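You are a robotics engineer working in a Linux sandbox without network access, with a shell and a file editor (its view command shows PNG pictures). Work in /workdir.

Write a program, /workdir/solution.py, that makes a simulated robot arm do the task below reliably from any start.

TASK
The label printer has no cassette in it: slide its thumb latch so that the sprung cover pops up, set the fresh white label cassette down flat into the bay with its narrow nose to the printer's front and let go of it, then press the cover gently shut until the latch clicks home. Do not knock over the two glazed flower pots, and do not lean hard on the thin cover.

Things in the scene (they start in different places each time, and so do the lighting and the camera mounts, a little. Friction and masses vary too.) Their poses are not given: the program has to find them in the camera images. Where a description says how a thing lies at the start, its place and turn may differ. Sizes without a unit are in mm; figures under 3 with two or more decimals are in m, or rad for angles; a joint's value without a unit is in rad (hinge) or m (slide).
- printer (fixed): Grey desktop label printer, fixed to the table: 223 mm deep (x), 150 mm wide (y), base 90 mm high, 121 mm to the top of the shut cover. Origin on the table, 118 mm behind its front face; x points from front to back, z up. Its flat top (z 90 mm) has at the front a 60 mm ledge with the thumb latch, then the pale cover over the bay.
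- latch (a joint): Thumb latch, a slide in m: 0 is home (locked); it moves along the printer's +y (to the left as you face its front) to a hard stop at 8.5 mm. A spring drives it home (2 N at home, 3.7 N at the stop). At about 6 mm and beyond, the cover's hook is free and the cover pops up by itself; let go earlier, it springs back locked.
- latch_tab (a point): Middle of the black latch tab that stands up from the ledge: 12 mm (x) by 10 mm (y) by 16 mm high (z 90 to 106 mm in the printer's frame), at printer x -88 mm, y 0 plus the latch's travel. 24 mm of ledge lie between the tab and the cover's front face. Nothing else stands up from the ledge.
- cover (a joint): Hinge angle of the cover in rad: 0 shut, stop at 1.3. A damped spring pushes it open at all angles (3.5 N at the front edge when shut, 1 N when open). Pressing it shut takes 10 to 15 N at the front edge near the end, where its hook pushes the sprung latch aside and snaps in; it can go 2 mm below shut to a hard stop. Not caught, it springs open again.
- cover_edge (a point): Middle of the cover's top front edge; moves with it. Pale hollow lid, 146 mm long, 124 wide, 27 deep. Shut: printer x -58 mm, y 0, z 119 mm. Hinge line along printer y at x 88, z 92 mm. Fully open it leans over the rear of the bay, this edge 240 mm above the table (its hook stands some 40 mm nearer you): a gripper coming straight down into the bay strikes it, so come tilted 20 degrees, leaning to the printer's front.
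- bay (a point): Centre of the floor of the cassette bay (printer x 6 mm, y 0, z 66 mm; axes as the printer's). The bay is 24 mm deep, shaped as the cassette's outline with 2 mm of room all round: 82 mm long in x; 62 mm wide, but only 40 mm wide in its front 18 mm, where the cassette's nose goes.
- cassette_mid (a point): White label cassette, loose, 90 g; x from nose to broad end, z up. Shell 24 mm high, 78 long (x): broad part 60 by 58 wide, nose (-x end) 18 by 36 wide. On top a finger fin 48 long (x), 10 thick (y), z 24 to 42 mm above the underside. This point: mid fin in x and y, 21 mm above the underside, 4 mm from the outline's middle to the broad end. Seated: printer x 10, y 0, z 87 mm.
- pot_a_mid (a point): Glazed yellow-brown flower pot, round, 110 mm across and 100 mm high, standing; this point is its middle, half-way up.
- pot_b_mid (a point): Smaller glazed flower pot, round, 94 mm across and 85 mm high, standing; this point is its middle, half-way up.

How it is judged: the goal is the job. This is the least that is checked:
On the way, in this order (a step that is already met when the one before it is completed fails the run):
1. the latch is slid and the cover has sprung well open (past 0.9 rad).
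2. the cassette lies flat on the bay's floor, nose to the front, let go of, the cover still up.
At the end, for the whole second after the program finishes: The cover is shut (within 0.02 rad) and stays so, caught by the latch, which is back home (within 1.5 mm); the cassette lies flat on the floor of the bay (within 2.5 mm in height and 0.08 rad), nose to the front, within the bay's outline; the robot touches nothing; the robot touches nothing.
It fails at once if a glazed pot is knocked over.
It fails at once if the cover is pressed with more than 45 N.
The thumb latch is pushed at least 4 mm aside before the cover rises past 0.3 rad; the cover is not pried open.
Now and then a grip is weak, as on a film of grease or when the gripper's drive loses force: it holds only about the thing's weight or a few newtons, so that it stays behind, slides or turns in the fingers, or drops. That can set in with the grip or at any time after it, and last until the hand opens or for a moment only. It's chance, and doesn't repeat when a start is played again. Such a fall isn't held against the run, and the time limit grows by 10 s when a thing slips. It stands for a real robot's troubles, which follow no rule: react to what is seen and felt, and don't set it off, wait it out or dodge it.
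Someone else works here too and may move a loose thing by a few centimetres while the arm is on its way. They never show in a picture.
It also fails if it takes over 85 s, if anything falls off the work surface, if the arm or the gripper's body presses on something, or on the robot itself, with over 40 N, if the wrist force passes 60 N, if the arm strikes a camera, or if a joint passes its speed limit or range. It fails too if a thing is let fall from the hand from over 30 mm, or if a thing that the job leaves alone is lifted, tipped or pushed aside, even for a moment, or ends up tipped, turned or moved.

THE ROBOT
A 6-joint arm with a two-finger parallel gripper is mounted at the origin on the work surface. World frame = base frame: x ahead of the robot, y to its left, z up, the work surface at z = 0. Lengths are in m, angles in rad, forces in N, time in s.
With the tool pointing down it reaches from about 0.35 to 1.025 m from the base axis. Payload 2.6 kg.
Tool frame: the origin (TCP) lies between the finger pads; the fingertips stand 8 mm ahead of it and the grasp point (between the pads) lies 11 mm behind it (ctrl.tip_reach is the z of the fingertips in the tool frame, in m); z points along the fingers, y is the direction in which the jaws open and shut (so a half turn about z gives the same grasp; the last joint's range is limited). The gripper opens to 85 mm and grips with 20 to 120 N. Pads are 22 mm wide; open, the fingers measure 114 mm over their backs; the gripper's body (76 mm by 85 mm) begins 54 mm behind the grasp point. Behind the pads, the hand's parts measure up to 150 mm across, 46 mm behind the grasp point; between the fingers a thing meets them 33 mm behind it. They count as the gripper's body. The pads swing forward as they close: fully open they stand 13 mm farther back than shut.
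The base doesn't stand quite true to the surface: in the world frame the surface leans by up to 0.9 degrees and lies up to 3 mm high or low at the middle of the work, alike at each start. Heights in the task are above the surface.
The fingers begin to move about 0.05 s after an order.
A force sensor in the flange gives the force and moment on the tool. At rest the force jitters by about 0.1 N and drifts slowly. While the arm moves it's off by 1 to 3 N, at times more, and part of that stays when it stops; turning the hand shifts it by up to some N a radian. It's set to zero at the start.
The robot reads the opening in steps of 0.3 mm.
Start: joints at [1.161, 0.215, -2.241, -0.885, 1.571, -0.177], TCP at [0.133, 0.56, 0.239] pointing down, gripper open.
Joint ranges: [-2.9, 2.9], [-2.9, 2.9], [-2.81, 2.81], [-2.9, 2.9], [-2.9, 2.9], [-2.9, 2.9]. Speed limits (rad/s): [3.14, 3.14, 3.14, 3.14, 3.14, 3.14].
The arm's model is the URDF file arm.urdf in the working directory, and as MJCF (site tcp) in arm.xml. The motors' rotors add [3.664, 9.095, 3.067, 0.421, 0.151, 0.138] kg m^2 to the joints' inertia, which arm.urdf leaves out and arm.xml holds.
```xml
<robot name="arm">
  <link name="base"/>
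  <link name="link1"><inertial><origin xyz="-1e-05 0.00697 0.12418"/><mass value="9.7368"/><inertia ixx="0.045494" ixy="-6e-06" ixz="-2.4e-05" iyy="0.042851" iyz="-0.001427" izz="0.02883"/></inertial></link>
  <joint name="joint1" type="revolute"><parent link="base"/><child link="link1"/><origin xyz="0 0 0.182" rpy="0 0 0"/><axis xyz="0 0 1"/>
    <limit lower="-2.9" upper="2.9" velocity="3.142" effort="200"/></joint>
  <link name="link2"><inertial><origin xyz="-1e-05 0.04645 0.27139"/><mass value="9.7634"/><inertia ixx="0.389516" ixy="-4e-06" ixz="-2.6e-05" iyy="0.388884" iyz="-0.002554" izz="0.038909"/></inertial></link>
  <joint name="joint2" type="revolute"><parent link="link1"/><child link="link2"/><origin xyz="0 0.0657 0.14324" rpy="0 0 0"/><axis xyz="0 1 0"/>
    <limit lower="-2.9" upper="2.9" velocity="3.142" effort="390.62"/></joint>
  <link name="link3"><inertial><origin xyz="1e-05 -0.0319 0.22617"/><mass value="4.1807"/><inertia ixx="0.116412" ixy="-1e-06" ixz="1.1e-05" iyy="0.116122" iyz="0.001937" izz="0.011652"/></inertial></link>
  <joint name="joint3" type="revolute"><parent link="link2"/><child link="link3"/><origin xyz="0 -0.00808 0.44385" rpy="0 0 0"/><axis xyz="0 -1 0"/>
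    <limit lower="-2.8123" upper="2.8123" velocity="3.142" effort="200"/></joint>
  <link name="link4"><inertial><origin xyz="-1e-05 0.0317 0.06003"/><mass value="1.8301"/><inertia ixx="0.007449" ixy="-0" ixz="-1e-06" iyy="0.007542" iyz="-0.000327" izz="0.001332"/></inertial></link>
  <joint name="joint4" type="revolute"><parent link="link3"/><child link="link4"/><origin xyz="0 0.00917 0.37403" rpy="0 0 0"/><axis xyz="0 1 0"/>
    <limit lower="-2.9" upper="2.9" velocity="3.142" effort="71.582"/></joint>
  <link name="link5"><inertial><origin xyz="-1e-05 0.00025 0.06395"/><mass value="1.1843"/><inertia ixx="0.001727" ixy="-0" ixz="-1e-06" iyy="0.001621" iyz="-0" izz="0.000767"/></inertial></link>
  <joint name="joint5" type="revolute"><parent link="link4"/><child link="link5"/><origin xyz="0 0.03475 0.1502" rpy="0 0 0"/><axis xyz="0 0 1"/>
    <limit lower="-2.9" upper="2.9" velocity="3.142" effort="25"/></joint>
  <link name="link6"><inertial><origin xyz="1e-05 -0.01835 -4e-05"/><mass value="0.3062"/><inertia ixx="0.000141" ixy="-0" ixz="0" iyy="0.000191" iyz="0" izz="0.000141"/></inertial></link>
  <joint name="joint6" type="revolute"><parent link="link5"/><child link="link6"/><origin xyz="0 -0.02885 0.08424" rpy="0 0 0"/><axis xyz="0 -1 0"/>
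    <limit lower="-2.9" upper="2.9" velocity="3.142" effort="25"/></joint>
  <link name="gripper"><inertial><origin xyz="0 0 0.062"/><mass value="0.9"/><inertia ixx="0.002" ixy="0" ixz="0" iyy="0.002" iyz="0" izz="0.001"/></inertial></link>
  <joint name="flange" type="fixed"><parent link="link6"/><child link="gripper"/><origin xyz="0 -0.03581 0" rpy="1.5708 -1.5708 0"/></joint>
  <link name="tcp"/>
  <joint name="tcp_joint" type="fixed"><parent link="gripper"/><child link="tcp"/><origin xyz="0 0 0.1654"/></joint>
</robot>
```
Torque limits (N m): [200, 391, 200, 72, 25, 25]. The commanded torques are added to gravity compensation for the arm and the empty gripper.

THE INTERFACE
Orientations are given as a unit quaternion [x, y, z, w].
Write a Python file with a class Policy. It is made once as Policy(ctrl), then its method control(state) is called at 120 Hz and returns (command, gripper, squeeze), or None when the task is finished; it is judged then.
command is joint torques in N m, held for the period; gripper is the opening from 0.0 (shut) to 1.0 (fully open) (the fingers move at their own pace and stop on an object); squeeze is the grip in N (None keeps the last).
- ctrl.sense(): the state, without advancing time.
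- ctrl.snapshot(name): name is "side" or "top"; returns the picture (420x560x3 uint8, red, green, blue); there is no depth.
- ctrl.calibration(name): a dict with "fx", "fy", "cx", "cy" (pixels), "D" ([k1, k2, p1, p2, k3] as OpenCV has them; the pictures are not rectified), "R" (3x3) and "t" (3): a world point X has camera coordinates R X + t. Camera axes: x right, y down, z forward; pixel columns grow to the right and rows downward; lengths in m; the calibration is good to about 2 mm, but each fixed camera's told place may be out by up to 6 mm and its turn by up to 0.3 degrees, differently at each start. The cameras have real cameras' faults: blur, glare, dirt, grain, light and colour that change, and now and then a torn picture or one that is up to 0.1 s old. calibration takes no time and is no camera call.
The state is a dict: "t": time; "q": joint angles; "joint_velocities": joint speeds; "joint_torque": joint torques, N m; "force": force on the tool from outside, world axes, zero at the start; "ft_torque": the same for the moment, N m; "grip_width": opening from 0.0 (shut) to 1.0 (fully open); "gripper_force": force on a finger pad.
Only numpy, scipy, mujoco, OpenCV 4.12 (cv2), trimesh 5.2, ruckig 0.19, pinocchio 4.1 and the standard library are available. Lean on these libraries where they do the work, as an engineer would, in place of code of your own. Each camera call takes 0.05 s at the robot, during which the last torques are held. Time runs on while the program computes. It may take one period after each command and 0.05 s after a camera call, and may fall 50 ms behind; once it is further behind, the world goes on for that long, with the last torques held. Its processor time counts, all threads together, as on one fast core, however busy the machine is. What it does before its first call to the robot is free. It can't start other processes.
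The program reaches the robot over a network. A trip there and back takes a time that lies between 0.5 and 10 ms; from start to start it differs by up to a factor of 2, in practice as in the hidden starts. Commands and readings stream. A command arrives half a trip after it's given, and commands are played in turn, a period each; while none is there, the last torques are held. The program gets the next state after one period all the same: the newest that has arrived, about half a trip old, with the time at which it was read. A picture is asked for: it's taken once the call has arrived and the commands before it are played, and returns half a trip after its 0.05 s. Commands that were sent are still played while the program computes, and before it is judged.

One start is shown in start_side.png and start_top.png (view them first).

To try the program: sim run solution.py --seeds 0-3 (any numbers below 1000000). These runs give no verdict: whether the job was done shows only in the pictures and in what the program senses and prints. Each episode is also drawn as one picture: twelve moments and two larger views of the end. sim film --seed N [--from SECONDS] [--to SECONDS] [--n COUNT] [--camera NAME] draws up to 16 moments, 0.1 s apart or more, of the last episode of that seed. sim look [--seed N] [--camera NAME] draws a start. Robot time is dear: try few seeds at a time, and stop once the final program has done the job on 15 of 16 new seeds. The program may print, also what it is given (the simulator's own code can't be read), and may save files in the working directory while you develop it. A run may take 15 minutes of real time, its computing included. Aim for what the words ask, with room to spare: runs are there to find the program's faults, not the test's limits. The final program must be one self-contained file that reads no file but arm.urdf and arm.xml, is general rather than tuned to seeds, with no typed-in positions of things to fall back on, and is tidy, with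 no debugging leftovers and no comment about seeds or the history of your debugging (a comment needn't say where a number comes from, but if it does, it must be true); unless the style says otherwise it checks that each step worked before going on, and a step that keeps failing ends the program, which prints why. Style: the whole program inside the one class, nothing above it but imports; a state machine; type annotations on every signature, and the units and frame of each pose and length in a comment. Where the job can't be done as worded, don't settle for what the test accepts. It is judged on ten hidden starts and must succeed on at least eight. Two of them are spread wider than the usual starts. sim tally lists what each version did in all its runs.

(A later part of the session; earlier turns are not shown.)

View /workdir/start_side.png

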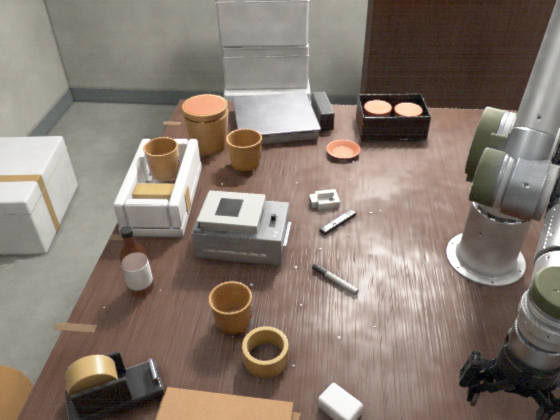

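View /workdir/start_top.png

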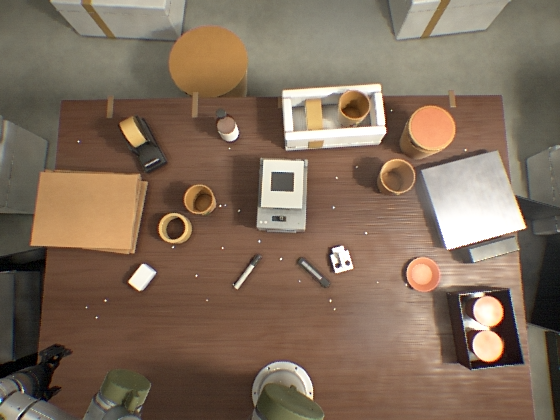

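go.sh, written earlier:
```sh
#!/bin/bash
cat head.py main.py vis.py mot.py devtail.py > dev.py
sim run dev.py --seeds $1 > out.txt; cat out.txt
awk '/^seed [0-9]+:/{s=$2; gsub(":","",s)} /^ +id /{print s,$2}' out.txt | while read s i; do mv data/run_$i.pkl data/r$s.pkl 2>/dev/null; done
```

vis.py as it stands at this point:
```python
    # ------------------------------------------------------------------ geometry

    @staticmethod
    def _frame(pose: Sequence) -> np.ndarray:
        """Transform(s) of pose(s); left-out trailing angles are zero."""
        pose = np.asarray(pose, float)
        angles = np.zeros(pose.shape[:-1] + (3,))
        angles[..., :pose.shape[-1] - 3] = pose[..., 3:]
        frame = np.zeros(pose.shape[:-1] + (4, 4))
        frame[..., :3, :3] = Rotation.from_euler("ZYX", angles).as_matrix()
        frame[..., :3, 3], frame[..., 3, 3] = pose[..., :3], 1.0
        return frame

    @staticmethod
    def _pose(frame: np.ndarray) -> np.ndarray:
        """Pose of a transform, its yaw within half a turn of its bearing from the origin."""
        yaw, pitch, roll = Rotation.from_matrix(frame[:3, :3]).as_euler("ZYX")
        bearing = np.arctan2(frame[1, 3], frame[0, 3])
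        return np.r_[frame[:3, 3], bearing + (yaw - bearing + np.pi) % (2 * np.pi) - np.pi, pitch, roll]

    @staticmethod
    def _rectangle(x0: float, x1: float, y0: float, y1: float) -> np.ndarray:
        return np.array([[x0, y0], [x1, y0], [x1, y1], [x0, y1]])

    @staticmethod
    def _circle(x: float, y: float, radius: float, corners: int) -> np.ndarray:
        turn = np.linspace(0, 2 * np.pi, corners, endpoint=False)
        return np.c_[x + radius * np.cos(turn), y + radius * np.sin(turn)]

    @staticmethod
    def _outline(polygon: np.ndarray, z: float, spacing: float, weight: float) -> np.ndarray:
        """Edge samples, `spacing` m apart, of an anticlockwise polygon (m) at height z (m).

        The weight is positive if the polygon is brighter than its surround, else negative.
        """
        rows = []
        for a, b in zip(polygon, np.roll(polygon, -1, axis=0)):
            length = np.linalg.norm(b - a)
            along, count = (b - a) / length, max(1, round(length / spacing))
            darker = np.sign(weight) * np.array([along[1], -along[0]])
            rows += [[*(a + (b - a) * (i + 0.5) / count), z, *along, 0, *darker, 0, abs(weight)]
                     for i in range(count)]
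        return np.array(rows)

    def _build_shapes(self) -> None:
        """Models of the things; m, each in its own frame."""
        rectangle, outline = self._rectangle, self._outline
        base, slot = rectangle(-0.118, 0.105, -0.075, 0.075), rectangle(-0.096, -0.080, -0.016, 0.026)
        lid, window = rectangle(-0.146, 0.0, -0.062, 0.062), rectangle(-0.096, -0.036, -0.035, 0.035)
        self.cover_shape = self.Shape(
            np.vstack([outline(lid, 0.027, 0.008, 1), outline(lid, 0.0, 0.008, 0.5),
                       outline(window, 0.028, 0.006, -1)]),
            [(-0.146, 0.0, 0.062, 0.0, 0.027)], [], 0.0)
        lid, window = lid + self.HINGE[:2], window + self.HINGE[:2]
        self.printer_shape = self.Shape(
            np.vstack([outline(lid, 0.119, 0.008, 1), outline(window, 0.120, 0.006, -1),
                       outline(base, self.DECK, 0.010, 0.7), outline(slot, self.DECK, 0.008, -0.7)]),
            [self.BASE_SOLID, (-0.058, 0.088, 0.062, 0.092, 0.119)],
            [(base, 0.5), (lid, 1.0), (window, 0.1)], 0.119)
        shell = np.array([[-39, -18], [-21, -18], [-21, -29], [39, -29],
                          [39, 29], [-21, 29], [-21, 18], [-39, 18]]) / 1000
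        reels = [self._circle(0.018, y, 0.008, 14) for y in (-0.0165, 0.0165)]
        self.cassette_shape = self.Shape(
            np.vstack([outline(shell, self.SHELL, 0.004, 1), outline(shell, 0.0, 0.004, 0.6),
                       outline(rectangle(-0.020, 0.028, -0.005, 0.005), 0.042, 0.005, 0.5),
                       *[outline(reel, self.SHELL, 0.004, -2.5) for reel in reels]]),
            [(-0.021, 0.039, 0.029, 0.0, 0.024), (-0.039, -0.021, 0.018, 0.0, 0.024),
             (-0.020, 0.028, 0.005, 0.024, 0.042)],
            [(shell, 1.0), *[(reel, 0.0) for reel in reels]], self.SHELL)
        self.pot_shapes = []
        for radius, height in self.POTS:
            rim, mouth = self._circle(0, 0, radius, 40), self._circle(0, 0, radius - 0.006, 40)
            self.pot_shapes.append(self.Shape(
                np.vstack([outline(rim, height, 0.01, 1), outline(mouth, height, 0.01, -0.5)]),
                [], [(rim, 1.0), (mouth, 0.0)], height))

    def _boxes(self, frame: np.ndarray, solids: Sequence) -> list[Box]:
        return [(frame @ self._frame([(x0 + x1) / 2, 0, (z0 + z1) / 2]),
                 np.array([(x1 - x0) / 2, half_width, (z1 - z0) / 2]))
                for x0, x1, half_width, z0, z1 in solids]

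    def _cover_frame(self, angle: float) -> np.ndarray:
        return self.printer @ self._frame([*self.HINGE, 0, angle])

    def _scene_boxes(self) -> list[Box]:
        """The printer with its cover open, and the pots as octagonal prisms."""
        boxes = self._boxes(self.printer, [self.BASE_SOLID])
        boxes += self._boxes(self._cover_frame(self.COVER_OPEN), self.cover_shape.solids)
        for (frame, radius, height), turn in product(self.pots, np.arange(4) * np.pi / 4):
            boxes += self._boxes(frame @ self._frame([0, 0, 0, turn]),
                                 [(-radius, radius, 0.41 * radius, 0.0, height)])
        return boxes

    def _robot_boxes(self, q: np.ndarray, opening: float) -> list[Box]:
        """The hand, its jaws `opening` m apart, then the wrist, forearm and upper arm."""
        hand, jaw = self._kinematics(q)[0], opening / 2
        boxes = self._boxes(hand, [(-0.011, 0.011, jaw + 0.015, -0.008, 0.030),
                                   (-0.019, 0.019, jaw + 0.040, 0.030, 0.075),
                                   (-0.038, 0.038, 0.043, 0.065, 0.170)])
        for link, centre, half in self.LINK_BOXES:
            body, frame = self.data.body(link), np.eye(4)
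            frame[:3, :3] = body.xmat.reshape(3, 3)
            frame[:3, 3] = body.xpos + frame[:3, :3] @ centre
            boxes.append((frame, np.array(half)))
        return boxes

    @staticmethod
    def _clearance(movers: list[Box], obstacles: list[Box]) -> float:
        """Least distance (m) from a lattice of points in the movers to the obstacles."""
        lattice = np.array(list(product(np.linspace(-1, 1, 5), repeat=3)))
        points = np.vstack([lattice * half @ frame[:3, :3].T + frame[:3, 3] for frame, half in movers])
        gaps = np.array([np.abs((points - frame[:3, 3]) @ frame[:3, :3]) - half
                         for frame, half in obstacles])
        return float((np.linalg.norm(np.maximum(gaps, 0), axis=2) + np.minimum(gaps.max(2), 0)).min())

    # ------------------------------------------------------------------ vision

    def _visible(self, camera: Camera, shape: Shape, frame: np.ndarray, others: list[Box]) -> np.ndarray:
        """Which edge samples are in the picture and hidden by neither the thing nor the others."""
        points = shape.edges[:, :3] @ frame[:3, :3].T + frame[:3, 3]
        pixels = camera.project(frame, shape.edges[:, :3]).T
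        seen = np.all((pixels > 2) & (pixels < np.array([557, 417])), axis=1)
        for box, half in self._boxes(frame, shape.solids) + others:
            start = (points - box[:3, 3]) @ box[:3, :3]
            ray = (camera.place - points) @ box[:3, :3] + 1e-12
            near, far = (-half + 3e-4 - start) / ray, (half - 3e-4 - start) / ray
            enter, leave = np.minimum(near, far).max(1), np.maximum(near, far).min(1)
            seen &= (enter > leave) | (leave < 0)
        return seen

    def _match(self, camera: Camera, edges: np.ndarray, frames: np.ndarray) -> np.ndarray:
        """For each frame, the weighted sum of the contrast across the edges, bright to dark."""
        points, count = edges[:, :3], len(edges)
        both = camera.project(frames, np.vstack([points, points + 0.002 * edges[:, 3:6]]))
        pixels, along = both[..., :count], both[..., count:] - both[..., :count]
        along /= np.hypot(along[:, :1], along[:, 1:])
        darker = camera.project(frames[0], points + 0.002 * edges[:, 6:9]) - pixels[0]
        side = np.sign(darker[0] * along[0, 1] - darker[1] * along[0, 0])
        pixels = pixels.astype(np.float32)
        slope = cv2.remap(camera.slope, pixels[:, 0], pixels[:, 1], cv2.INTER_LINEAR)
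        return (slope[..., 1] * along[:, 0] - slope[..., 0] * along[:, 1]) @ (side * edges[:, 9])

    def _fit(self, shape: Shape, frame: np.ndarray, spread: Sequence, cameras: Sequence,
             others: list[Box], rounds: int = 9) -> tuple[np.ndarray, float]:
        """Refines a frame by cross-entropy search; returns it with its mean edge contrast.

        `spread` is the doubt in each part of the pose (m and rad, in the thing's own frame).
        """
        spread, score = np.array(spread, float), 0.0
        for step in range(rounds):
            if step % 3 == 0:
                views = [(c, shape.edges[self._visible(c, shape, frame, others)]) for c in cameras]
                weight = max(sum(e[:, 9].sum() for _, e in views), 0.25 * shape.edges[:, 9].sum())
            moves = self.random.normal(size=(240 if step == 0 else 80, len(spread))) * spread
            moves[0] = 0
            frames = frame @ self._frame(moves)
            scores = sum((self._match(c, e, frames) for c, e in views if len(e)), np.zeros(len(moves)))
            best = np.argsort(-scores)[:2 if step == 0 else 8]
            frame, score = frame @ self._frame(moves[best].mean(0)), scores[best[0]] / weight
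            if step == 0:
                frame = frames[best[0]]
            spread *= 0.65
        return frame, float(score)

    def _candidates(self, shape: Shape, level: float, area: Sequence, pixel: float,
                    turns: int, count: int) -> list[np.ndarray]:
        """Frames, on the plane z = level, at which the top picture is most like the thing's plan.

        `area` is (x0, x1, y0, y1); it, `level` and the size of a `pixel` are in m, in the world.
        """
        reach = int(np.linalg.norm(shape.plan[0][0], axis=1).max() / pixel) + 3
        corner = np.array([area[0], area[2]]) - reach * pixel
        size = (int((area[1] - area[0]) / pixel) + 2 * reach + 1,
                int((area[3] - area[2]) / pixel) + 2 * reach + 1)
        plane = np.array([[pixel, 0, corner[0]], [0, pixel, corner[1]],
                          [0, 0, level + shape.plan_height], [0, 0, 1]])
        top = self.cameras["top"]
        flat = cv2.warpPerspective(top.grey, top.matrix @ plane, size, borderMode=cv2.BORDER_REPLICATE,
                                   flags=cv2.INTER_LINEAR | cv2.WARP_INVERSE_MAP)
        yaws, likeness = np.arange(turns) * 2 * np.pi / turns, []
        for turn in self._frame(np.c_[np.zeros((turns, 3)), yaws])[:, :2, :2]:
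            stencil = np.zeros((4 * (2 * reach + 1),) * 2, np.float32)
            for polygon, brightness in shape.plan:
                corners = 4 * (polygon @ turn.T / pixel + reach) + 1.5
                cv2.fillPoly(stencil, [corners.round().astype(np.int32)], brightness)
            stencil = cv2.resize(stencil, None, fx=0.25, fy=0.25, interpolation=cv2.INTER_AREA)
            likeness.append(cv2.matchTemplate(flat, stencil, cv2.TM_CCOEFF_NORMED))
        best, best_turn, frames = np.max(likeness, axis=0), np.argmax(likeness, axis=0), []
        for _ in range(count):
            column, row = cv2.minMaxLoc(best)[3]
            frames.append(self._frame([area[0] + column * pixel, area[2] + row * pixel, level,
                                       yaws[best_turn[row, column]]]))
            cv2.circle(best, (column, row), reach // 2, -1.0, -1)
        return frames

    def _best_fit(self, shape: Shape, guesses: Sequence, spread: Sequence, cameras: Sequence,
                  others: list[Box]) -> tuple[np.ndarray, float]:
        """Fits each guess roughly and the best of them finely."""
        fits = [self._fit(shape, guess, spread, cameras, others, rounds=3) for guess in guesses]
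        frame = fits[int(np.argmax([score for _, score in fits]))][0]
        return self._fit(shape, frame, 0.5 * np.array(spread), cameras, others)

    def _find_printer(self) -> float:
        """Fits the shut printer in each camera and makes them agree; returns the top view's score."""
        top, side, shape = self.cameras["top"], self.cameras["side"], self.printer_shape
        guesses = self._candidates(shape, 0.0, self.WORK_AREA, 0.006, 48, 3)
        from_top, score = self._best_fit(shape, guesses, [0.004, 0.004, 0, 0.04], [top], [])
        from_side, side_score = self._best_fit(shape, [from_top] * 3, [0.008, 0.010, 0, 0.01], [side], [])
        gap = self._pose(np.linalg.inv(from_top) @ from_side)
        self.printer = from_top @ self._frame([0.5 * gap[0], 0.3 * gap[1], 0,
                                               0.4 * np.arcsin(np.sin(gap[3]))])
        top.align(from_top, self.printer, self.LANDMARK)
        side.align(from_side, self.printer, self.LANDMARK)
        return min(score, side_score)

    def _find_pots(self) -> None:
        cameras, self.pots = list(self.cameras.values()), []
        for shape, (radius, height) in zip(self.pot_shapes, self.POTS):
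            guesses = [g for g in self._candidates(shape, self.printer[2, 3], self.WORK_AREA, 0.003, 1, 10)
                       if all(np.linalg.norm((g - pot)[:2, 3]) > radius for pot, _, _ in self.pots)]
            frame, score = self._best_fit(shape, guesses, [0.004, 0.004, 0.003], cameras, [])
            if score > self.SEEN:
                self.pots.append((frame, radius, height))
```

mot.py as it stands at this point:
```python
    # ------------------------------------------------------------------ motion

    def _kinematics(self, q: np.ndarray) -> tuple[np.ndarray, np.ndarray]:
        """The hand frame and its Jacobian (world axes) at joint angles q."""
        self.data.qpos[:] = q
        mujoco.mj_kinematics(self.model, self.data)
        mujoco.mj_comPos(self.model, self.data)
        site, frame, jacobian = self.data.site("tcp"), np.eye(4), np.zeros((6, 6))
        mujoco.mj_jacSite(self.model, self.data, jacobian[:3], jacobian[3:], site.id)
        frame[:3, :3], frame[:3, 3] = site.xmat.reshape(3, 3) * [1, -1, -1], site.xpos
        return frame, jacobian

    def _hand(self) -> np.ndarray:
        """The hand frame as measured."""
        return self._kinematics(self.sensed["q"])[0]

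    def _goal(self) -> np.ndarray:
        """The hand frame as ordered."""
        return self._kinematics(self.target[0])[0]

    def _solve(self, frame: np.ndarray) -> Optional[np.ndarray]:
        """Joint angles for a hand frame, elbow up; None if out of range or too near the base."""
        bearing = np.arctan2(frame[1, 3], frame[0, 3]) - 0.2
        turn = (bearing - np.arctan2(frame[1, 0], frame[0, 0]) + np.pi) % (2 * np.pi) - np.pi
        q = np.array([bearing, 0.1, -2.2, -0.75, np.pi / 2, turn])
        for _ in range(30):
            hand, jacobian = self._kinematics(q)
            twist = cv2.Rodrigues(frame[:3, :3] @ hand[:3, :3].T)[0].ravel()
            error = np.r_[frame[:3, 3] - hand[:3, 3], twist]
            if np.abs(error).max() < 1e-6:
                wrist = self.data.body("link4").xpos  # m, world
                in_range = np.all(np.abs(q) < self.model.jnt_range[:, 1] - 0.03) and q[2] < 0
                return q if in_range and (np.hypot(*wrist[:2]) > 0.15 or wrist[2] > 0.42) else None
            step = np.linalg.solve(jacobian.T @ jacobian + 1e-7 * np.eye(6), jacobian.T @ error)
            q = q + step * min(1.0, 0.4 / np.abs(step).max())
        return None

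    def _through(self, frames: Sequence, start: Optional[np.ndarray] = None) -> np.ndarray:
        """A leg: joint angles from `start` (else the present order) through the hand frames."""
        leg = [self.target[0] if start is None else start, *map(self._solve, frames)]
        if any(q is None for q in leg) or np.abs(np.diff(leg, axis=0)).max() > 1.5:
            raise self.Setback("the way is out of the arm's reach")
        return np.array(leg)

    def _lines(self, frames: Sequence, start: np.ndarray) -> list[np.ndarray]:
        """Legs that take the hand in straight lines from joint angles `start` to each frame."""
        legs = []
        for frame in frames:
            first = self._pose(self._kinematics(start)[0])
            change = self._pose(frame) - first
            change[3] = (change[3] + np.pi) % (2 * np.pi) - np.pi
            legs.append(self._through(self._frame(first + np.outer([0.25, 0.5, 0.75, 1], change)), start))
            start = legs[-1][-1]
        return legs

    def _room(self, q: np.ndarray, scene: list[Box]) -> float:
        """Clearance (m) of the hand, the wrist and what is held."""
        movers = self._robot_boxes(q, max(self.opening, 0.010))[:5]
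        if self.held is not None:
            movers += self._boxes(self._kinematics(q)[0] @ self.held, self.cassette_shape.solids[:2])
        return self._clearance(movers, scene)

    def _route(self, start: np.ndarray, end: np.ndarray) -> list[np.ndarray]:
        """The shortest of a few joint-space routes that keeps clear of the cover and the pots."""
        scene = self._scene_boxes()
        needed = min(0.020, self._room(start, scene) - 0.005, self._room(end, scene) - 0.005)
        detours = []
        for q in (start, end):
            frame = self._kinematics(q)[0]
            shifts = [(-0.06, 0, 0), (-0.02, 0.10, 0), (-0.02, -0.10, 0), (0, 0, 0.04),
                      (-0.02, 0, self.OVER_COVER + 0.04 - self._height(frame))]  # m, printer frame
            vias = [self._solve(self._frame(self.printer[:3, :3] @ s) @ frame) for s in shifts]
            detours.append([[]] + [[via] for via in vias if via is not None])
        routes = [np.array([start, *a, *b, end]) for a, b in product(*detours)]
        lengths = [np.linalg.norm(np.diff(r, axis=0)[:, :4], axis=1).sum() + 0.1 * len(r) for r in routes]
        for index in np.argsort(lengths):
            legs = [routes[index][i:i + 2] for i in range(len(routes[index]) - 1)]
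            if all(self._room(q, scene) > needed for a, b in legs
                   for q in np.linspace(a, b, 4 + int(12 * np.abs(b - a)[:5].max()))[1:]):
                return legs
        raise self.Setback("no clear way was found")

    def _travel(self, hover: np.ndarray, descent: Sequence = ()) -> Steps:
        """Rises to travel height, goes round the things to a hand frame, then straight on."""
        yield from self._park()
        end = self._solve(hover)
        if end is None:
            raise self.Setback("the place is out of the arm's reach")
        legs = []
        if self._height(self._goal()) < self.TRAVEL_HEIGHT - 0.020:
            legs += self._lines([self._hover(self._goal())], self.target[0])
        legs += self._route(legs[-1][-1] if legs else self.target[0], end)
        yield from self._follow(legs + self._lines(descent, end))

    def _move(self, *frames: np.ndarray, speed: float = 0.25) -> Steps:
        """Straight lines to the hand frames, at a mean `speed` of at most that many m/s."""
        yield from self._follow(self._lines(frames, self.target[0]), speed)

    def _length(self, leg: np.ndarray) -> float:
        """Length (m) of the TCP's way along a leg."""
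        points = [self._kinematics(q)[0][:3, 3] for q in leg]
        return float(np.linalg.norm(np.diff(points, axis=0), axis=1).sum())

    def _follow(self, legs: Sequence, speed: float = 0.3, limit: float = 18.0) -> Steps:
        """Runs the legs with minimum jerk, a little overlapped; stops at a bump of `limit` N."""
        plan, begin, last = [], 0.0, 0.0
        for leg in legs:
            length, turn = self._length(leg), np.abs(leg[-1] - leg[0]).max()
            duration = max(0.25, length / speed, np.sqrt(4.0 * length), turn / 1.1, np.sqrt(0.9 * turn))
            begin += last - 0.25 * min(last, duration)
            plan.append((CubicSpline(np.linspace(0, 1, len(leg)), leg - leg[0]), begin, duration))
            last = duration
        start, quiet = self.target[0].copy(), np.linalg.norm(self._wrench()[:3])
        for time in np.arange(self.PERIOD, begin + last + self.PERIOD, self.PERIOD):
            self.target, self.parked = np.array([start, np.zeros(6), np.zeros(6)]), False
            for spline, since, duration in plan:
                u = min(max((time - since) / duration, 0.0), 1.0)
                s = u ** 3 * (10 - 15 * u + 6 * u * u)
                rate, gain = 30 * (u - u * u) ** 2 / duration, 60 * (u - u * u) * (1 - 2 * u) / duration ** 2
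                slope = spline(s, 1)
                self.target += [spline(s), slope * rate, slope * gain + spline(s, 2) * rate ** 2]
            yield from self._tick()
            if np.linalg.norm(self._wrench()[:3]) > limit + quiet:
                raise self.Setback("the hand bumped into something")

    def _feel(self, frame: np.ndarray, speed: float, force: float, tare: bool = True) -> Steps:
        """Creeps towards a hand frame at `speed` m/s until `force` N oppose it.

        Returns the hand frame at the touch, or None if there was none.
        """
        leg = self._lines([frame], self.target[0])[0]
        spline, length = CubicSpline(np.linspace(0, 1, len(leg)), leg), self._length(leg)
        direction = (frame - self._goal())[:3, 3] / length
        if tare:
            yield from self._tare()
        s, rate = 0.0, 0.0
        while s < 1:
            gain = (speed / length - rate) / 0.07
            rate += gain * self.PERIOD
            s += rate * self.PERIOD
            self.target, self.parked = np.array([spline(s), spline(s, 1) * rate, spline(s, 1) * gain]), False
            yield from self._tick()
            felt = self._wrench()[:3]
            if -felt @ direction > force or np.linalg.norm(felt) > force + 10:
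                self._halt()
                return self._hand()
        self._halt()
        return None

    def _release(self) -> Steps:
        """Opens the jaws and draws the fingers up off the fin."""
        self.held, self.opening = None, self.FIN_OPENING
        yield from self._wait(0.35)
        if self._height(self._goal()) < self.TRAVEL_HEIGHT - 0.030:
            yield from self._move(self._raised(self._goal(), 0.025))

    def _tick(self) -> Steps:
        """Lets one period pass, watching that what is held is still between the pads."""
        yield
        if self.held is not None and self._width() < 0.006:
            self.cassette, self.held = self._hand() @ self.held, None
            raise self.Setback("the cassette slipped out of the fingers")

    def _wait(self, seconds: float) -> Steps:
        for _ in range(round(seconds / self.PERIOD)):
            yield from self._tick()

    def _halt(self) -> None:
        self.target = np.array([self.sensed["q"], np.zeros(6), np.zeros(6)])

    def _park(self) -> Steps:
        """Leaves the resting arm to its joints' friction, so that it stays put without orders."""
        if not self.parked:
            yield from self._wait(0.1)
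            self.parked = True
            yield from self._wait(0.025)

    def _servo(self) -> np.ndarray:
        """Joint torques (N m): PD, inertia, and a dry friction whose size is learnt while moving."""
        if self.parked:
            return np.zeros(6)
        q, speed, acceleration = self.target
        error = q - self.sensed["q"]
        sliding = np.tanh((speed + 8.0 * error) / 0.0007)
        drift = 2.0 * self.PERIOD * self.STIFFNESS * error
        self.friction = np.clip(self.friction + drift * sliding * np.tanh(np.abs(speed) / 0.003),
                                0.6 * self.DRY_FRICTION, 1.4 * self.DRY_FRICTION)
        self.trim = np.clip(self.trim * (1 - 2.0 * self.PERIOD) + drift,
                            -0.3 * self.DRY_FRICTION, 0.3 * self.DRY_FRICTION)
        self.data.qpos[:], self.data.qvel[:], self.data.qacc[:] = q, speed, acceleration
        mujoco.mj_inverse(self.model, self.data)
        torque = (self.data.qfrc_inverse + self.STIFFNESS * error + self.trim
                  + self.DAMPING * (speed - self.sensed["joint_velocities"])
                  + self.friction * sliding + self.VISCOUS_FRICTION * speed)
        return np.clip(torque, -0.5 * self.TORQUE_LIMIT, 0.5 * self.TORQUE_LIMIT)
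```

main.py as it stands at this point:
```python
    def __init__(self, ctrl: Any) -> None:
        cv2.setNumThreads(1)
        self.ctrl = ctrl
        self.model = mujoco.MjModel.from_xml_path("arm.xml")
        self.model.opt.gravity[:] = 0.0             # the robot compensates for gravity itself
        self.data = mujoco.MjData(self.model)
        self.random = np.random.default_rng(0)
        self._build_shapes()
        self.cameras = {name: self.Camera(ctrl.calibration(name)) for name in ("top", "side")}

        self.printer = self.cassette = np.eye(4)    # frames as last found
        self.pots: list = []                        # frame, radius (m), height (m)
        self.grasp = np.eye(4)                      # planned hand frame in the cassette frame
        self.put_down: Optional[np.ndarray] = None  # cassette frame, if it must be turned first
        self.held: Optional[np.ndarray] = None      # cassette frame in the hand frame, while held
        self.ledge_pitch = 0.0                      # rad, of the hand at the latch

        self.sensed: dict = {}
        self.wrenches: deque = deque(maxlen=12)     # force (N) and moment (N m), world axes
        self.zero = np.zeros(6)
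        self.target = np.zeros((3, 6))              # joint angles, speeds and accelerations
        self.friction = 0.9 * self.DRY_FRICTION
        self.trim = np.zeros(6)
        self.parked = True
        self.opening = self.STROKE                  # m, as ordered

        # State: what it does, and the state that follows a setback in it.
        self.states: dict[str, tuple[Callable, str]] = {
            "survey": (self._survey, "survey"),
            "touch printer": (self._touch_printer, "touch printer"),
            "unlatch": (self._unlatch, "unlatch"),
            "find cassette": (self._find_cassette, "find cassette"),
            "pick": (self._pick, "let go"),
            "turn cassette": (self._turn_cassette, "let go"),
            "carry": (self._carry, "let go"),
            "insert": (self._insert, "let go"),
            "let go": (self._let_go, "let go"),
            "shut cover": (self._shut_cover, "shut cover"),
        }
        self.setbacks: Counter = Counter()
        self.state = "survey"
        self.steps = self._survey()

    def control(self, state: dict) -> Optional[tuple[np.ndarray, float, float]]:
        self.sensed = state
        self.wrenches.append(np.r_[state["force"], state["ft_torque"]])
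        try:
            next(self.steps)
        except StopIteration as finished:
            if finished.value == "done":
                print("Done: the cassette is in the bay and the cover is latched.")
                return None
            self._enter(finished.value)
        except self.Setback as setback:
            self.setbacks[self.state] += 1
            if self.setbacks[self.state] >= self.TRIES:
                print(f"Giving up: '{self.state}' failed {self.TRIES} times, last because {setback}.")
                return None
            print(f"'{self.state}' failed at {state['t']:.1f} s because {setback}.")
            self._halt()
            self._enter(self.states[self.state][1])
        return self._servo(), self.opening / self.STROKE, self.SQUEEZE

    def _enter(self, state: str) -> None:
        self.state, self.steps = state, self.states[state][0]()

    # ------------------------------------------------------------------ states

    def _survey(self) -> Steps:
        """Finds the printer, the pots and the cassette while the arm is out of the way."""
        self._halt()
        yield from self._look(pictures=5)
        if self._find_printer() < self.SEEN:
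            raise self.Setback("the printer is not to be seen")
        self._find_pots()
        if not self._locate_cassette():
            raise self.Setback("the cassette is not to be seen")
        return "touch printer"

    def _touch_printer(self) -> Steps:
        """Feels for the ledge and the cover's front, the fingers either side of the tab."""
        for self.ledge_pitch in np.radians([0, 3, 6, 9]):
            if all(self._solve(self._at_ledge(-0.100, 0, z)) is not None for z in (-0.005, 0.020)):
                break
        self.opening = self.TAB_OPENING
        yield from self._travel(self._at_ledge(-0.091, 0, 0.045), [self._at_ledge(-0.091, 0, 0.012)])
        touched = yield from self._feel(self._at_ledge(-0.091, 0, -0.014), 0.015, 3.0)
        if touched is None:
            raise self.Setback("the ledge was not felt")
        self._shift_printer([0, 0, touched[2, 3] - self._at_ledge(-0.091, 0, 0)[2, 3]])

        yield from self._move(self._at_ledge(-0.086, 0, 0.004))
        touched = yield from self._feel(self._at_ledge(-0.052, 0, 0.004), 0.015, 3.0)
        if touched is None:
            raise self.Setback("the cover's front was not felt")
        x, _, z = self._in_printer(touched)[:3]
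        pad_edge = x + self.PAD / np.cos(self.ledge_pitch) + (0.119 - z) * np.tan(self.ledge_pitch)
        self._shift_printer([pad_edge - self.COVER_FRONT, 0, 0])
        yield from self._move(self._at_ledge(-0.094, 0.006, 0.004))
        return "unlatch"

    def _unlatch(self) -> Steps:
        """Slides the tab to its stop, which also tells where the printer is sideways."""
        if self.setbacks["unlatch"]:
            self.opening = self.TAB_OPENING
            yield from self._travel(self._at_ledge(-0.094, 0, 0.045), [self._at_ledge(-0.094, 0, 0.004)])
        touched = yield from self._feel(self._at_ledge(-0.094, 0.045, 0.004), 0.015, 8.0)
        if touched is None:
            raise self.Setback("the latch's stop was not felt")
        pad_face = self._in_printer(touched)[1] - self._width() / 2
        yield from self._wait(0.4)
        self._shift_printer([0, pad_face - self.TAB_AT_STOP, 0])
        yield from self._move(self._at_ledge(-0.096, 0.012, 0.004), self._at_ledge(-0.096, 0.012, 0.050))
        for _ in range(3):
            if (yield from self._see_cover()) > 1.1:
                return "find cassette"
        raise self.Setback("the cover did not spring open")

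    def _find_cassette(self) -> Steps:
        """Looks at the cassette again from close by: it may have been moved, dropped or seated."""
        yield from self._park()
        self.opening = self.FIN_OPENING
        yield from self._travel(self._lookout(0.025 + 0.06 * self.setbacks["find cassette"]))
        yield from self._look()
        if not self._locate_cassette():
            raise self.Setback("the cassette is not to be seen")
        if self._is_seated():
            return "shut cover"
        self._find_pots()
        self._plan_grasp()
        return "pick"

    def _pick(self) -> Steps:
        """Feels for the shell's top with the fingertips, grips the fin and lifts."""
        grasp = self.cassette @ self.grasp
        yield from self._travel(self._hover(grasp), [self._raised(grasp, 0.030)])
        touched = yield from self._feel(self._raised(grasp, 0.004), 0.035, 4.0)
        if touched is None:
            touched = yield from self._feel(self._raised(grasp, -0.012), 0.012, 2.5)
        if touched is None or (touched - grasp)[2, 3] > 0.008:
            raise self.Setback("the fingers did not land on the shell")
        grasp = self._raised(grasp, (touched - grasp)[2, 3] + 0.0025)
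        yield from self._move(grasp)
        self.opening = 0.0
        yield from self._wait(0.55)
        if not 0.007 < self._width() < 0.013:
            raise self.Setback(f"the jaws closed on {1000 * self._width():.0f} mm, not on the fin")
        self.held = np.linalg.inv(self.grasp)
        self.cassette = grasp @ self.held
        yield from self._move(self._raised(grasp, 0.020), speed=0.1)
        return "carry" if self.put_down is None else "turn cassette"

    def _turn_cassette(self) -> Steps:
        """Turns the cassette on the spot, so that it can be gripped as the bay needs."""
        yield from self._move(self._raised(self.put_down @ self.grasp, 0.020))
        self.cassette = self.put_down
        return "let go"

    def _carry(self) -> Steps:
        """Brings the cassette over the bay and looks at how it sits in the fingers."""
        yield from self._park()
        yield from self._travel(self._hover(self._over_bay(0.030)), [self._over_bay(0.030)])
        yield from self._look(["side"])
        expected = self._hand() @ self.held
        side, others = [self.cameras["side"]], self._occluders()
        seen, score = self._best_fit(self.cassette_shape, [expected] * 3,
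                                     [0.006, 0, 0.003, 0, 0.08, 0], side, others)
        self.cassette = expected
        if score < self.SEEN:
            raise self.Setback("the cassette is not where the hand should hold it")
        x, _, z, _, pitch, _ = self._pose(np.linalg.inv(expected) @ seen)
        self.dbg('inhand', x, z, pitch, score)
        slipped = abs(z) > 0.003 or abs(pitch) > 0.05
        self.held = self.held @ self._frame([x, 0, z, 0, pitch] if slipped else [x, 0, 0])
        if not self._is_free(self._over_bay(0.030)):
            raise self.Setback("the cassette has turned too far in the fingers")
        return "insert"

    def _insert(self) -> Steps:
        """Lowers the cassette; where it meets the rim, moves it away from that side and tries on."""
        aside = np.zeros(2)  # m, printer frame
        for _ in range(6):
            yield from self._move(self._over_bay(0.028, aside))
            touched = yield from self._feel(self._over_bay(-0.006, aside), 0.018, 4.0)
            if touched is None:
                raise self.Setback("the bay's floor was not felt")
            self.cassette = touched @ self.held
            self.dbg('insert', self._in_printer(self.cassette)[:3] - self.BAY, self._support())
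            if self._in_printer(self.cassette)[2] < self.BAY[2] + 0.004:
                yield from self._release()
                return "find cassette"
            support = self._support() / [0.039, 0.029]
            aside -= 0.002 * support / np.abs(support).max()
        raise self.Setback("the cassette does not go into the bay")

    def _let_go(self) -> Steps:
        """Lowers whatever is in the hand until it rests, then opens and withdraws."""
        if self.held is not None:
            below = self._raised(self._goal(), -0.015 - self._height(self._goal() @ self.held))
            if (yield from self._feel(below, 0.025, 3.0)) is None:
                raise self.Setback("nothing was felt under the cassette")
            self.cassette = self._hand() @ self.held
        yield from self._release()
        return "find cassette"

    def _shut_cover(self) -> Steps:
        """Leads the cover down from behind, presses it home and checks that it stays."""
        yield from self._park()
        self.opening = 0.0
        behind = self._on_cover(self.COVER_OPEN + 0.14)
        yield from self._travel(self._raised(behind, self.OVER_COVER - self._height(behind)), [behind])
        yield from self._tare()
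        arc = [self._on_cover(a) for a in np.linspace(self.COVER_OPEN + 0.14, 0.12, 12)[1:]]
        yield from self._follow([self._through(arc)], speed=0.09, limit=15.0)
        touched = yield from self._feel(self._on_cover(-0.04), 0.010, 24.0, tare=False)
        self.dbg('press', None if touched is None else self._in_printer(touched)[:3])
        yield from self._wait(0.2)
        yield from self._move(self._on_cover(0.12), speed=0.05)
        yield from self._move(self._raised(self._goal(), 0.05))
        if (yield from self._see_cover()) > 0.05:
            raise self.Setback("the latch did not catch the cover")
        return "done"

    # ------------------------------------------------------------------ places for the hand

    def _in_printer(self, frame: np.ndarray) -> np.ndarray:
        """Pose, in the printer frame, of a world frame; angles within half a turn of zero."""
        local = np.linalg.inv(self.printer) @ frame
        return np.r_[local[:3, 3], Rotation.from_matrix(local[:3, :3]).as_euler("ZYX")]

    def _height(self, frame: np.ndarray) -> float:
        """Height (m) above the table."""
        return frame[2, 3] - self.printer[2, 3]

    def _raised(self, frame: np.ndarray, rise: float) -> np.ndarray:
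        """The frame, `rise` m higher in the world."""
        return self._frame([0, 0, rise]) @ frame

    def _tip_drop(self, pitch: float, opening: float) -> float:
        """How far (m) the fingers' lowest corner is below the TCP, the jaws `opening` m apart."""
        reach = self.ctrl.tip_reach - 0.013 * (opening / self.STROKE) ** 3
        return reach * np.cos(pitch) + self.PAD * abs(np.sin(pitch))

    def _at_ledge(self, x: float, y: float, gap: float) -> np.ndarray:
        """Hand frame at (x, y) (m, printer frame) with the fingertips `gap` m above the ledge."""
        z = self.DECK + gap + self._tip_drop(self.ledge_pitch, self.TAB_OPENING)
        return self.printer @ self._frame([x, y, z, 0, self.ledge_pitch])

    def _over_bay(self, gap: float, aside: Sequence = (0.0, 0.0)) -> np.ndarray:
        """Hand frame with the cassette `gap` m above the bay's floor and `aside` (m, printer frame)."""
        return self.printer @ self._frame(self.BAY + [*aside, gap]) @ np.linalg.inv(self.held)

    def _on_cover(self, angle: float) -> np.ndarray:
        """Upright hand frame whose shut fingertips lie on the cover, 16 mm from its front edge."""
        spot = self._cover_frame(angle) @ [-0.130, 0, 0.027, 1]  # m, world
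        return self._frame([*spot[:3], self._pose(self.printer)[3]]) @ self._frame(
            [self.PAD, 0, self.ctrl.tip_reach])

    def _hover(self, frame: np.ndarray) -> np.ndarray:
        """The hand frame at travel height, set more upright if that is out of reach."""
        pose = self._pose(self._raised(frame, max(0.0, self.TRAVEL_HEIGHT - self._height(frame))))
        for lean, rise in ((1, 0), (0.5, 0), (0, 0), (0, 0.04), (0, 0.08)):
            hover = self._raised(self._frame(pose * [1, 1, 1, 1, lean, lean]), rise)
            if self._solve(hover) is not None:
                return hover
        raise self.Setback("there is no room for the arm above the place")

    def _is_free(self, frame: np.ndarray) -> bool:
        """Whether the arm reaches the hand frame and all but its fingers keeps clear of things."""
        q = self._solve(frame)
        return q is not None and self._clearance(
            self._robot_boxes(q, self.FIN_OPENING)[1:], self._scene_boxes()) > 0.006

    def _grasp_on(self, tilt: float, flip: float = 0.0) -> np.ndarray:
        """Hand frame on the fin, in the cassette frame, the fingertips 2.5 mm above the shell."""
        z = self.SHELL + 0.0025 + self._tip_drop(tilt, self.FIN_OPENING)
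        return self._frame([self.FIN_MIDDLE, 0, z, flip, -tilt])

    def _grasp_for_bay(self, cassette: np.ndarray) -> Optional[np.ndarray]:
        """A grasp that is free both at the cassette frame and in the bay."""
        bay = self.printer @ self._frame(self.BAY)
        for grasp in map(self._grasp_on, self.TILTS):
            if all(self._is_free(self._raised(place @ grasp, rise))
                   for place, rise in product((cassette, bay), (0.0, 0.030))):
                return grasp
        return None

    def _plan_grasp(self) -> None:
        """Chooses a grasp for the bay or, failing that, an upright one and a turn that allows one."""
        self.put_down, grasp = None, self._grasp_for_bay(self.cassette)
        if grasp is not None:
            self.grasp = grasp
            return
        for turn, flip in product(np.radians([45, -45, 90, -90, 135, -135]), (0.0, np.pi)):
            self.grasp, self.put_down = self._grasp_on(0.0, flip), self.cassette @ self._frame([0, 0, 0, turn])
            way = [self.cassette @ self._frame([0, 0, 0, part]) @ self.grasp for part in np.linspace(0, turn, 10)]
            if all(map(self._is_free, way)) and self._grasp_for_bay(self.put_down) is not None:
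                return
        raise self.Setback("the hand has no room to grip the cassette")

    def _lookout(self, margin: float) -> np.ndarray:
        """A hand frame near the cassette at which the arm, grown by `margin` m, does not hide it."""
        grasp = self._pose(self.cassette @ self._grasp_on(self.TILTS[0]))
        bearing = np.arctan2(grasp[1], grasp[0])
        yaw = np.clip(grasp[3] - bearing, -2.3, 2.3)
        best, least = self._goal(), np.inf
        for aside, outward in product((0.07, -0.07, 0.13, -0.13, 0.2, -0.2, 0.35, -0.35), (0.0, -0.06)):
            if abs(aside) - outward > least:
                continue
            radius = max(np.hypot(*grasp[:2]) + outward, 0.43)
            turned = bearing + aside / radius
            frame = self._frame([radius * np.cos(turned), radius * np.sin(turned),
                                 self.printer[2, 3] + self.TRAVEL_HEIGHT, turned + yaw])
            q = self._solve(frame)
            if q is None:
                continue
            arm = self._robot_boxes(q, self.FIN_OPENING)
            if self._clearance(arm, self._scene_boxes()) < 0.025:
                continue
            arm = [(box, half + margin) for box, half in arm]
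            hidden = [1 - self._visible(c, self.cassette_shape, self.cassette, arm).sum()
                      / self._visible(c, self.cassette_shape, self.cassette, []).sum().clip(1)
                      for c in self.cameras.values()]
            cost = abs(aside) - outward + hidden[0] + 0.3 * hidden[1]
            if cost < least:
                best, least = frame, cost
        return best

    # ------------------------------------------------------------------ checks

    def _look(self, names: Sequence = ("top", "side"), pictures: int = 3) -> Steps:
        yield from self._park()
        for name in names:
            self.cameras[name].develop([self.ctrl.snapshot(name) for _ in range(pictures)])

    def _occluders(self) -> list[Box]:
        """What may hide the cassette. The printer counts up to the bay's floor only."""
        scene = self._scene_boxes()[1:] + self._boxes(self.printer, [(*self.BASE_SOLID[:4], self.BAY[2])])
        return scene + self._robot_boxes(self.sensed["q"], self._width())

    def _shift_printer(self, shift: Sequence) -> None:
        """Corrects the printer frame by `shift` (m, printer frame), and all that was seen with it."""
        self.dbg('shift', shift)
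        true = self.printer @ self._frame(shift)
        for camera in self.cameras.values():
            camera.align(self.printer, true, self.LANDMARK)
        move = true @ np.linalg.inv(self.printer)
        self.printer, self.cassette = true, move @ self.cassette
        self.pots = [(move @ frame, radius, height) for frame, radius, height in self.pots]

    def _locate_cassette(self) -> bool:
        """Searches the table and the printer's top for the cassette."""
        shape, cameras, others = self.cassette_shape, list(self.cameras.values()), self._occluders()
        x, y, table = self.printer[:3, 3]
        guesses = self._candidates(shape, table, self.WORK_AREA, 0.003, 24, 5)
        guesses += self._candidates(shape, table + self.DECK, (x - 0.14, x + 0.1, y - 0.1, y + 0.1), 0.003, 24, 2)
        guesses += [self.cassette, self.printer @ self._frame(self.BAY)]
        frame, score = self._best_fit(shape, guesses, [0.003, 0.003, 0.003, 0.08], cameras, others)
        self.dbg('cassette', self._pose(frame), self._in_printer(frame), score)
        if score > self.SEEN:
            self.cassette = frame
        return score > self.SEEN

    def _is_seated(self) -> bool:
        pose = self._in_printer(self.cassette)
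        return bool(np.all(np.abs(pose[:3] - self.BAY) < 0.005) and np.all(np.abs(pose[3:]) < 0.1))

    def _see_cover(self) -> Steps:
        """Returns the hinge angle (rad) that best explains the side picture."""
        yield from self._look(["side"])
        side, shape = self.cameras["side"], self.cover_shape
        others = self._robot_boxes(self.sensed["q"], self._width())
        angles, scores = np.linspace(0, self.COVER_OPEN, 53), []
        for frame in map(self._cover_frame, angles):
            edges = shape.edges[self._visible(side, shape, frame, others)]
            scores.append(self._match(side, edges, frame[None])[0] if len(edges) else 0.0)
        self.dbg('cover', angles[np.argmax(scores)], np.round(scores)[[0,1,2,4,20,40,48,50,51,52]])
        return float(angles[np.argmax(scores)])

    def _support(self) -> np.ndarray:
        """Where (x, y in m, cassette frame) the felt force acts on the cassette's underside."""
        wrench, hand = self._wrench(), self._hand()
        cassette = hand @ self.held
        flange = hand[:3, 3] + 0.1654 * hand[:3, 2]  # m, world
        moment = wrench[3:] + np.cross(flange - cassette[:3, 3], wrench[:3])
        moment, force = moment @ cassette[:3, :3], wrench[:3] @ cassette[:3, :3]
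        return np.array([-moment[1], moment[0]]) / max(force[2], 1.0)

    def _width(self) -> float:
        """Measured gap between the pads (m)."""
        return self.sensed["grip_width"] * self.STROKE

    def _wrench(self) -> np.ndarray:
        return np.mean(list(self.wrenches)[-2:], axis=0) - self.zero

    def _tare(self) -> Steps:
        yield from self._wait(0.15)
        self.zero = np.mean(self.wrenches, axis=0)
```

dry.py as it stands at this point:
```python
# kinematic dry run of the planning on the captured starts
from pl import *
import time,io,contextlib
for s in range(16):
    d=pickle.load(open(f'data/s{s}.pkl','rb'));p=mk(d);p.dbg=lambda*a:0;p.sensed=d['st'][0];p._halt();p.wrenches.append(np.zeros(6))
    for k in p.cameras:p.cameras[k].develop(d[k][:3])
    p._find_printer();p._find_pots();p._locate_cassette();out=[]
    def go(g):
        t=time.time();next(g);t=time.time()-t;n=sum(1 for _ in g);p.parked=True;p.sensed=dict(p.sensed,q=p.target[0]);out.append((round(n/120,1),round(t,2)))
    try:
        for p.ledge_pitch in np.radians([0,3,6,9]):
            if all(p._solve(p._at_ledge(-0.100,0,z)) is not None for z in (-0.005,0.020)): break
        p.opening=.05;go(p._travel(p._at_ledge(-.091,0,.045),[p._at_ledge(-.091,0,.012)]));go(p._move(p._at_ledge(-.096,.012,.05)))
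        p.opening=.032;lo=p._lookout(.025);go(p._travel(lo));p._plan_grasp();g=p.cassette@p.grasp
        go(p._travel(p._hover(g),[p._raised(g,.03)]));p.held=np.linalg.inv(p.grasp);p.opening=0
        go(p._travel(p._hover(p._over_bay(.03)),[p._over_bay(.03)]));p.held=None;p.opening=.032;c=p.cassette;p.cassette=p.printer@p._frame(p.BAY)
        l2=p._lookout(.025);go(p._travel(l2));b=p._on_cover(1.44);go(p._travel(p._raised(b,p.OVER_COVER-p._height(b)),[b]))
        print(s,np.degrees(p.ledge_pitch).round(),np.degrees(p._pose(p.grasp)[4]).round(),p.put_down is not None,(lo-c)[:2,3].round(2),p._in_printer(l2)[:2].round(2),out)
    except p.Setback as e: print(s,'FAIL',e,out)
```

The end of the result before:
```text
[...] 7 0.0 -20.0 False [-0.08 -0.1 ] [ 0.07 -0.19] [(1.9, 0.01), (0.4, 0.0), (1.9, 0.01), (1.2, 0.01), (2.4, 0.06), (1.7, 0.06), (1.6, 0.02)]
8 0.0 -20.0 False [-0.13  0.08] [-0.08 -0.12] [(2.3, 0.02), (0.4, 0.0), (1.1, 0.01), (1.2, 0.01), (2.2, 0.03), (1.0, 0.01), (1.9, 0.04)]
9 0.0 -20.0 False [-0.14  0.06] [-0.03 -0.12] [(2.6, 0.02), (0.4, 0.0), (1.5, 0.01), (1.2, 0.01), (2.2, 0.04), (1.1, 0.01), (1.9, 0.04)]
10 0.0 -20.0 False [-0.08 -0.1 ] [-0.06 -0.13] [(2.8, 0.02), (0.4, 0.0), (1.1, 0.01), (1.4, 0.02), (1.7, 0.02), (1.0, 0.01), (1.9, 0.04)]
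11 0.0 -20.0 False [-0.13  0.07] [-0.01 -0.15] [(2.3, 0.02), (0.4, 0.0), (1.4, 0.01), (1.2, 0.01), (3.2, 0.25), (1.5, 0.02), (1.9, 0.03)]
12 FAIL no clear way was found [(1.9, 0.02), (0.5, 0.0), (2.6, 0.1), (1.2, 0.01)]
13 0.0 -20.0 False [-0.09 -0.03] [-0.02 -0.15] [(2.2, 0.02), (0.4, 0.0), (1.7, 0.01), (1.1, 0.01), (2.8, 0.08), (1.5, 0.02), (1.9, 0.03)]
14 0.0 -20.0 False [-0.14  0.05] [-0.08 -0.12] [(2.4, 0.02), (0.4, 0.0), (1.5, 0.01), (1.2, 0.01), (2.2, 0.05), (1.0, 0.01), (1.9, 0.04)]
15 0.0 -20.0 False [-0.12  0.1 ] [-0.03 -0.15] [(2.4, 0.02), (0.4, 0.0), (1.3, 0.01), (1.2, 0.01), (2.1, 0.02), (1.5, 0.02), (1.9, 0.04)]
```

```bash
cd /workdir; cat > ed.py <<'E'
def rep(f,a,b):
    s=open(f).read(); assert s.count(a)==1,(f,a,s.count(a)); open(f,'w').write(s.replace(a,b))
E
python - <<'E'
from ed import rep
rep('vis.py',"[(-0.146, 0.0, 0.062, 0.0, 0.027)], [], 0.0)","[(-0.146, 0.0, 0.062, 0.0, 0.027), (-0.146, -0.134, 0.020, -0.014, 0.0)], [], 0.0)")
rep('mot.py','''            shifts = [(-0.06, 0, 0), (-0.02, 0.10, 0), (-0.02, -0.10, 0), (0, 0, 0.04),
                      (-0.02, 0, self.OVER_COVER + 0.04 - self._height(frame))]  # m, printer frame
            vias = [self._solve(self._frame(self.printer[:3, :3] @ s) @ frame) for s in shifts]
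''','''            x, y, z, *turn = self._in_printer(frame)
            front, high = min(x - 0.04, -0.08), self.OVER_COVER + 0.05
            poses = [(x - 0.01, y + 0.10, z, *turn), (x - 0.01, y - 0.10, z, *turn),  # printer frame
                     (x, y, z + 0.04, *turn), (x, y, high, *turn), (front, y, z, *turn),
                     (front, y, z + 0.03, turn[0]), (front, y, high, turn[0])]
            vias = [self._solve(self.printer @ self._frame(pose)) for pose in poses]
''')
rep('main.py','''        yield from self._travel(self._hover(self._over_bay(0.030)), [self._over_bay(0.030)])
''','''        doors = [self._over_bay(0.050, aside) for aside in
                 ((-0.025, 0), (-0.010, 0), (-0.010, 0.04), (-0.010, -0.04), (0, 0))]
        yield from self._travel(next(filter(self._is_free, doors), doors[0]), [self._over_bay(0.030)])
''')
rep('dry.py',"go(p._travel(p._hover(p._over_bay(.03)),[p._over_bay(.03)]))","doors=[p._over_bay(0.050, aside) for aside in ((-0.025, 0), (-0.010, 0), (-0.010, 0.04), (-0.010, -0.04), (0, 0))];go(p._travel(next(filter(p._is_free, doors), doors[0]),[p._over_bay(.03)]))")
E
cat head.py main.py vis.py mot.py devtail.py > dev.py; OMP_NUM_THREADS=1 python dry.py; ./go.sh 3
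```

```text
0 0.0 -20.0 False [-0.07 -0.11] [-0.01 -0.15] [(2.2, 0.02), (0.4, 0.0), (2.6, 0.01), (1.2, 0.01), (4.2, 0.07), (1.5, 0.02), (1.9, 0.03)]
1 0.0 -20.0 False [-0.07 -0.11] [-0.04 -0.14] [(2.5, 0.02), (0.4, 0.0), (1.3, 0.01), (1.3, 0.02), (1.8, 0.02), (1.3, 0.02), (1.9, 0.05)]
2 0.0 -20.0 False [-0.07 -0.11] [-0.05 -0.13] [(2.9, 0.02), (0.4, 0.0), (1.2, 0.01), (1.2, 0.01), (1.6, 0.02), (1.0, 0.01), (2.0, 0.05)]
3 0.0 -20.0 False [-0.07 -0.11] [-0.07 -0.13] [(2.4, 0.02), (0.4, 0.0), (1.3, 0.01), (1.3, 0.02), (1.8, 0.02), (1.1, 0.01), (2.0, 0.06)]
4 0.0 -20.0 False [-0.1  -0.02] [ 0.06 -0.19] [(2.1, 0.02), (0.4, 0.0), (2.0, 0.02), (1.1, 0.01), (3.5, 0.38), (1.7, 0.04), (1.6, 0.02)]
5 0.0 -20.0 False [-0.13  0.07] [-0.04 -0.14] [(2.3, 0.02), (0.4, 0.0), (1.9, 0.01), (1.2, 0.01), (3.8, 0.14), (1.3, 0.02), (1.9, 0.04)]
6 0.0 -20.0 False [-0.09  0.02] [-0.06 -0.13] [(2.5, 0.02), (0.4, 0.0), (1.3, 0.01), (1.1, 0.01), (2.3, 0.03), (1.0, 0.02), (2.0, 0.05)]
7 0.0 -20.0 False [-0.08 -0.1 ] [ 0.07 -0.19] [(1.9, 0.02), (0.4, 0.0), (1.9, 0.02), (1.2, 0.01), (2.4, 0.06), (1.7, 0.03), (1.6, 0.02)]
8 0.0 -20.0 False [-0.13  0.08] [-0.08 -0.12] [(2.3, 0.02), (0.4, 0.0), (1.1, 0.01), (1.2, 0.01), (2.1, 0.03), (1.0, 0.01), (2.0, 0.06)]
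9 0.0 -20.0 False [-0.14  0.06] [-0.03 -0.12] [(2.6, 0.02), (0.4, 0.0), (1.5, 0.01), (1.2, 0.01), (1.9, 0.02), (1.3, 0.02), (1.9, 0.04)]
10 0.0 -20.0 False [-0.08 -0.1 ] [-0.06 -0.13] [(2.8, 0.02), (0.4, 0.0), (1.1, 0.01), (1.4, 0.02), (1.6, 0.02), (1.0, 0.01), (2.0, 0.05)]
11 0.0 -20.0 False [-0.13  0.07] [-0.01 -0.15] [(2.3, 0.02), (0.4, 0.0), (1.4, 0.01), (1.2, 0.01), (2.9, 0.08), (1.3, 0.02), (1.9, 0.02)]
12 0.0 -20.0 False [-0.05 -0.12] [ 0.07 -0.19] [(1.9, 0.02), (0.5, 0.0), (2.3, 0.09), (1.2, 0.01), (3.6, 0.42), (1.7, 0.06), (1.6, 0.02)]
13 0.0 -20.0 False [-0.09 -0.03] [-0.02 -0.15] [(2.2, 0.02), (0.4, 0.0), (1.7, 0.01), (1.1, 0.01), (2.9, 0.04), (1.3, 0.02), (1.9, 0.03)]
14 0.0 -20.0 False [-0.14  0.05] [-0.08 -0.12] [(2.4, 0.02), (0.4, 0.0), (1.5, 0.01), (1.2, 0.01), (2.3, 0.03), (1.0, 0.01), (2.0, 0.06)]
15 0.0 -20.0 False [-0.12  0.1 ] [-0.03 -0.15] [(2.4, 0.02), (0.4, 0.0), (1.3, 0.01), (1.2, 0.01), (2.4, 0.03), (1.3, 0.02), (1.9, 0.03)]
seed 3: ran (31.17 s, 0.54 s of it while the program computed)
  peaks (forces smoothed over 0.04 s; joint_speed as a share of its limit): {'wrist_N': 29.76, 'joint_speed': 0.62}; upsets: ['cassette was moved 25 mm at 2.6 s']
  printed:
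    0.0 cassette [0.4389, -0.2421, 0.0004, -0.9733, 0.0, 0.0] [-0.1069, -0.2687, 0.0004, -1.0274, 0.0, 0.0] 1.6514
    0.0 -> touch printer
    4.1 shift [0.0, 0.0, 0.0004]
    5.6 shift [-0.0012, 0.0, 0.0]
    5.9 -> unlatch
    8.3 shift [0.0, 0.0031, 0.0]
    9.1 cover 1.125 [-37.0, -41.0, -38.0, -26.0, -7.0, 5.0, 35.0, 20.0, 44.0, 70.0]
    9.1 -> find cassette
    10.8 cassette [0.4247, -0.2177, -0.0, -0.9742, 0.0, 0.0] [-0.1186, -0.2468, -0.0004, -1.0283, 0.0, 0.0] 1.6619
    10.8 -> pick
    15.7 -> carry
    17.7 inhand 0.0004 0.0014 0.0036 1.2861
    17.7 -> insert
    20.0 insert [0.0, -0.0001, -0.001] [0.0417, -0.0054]
    20.6 -> find cassette
    22.0 cassette [0.5358, 0.0352, 0.0669, 0.051, -0.0003, -0.0004] [0.006, -0.0002, 0.0665, -0.0031, -0.0003, -0.0004] 1.5166
    22.0 -> shut cover
    28.4 press None
    29.6 cover 0.0 [246.0, 234.0, 188.0, 99.0, 3.0, -20.0, -6.0, -10.0, -12.0, -3.0]
    Done: the cassette is in the bay and the cover is latched.
    id 59586
seed 3 drawn, picture: /workdir/pics/film_22_3.png
1 run
```

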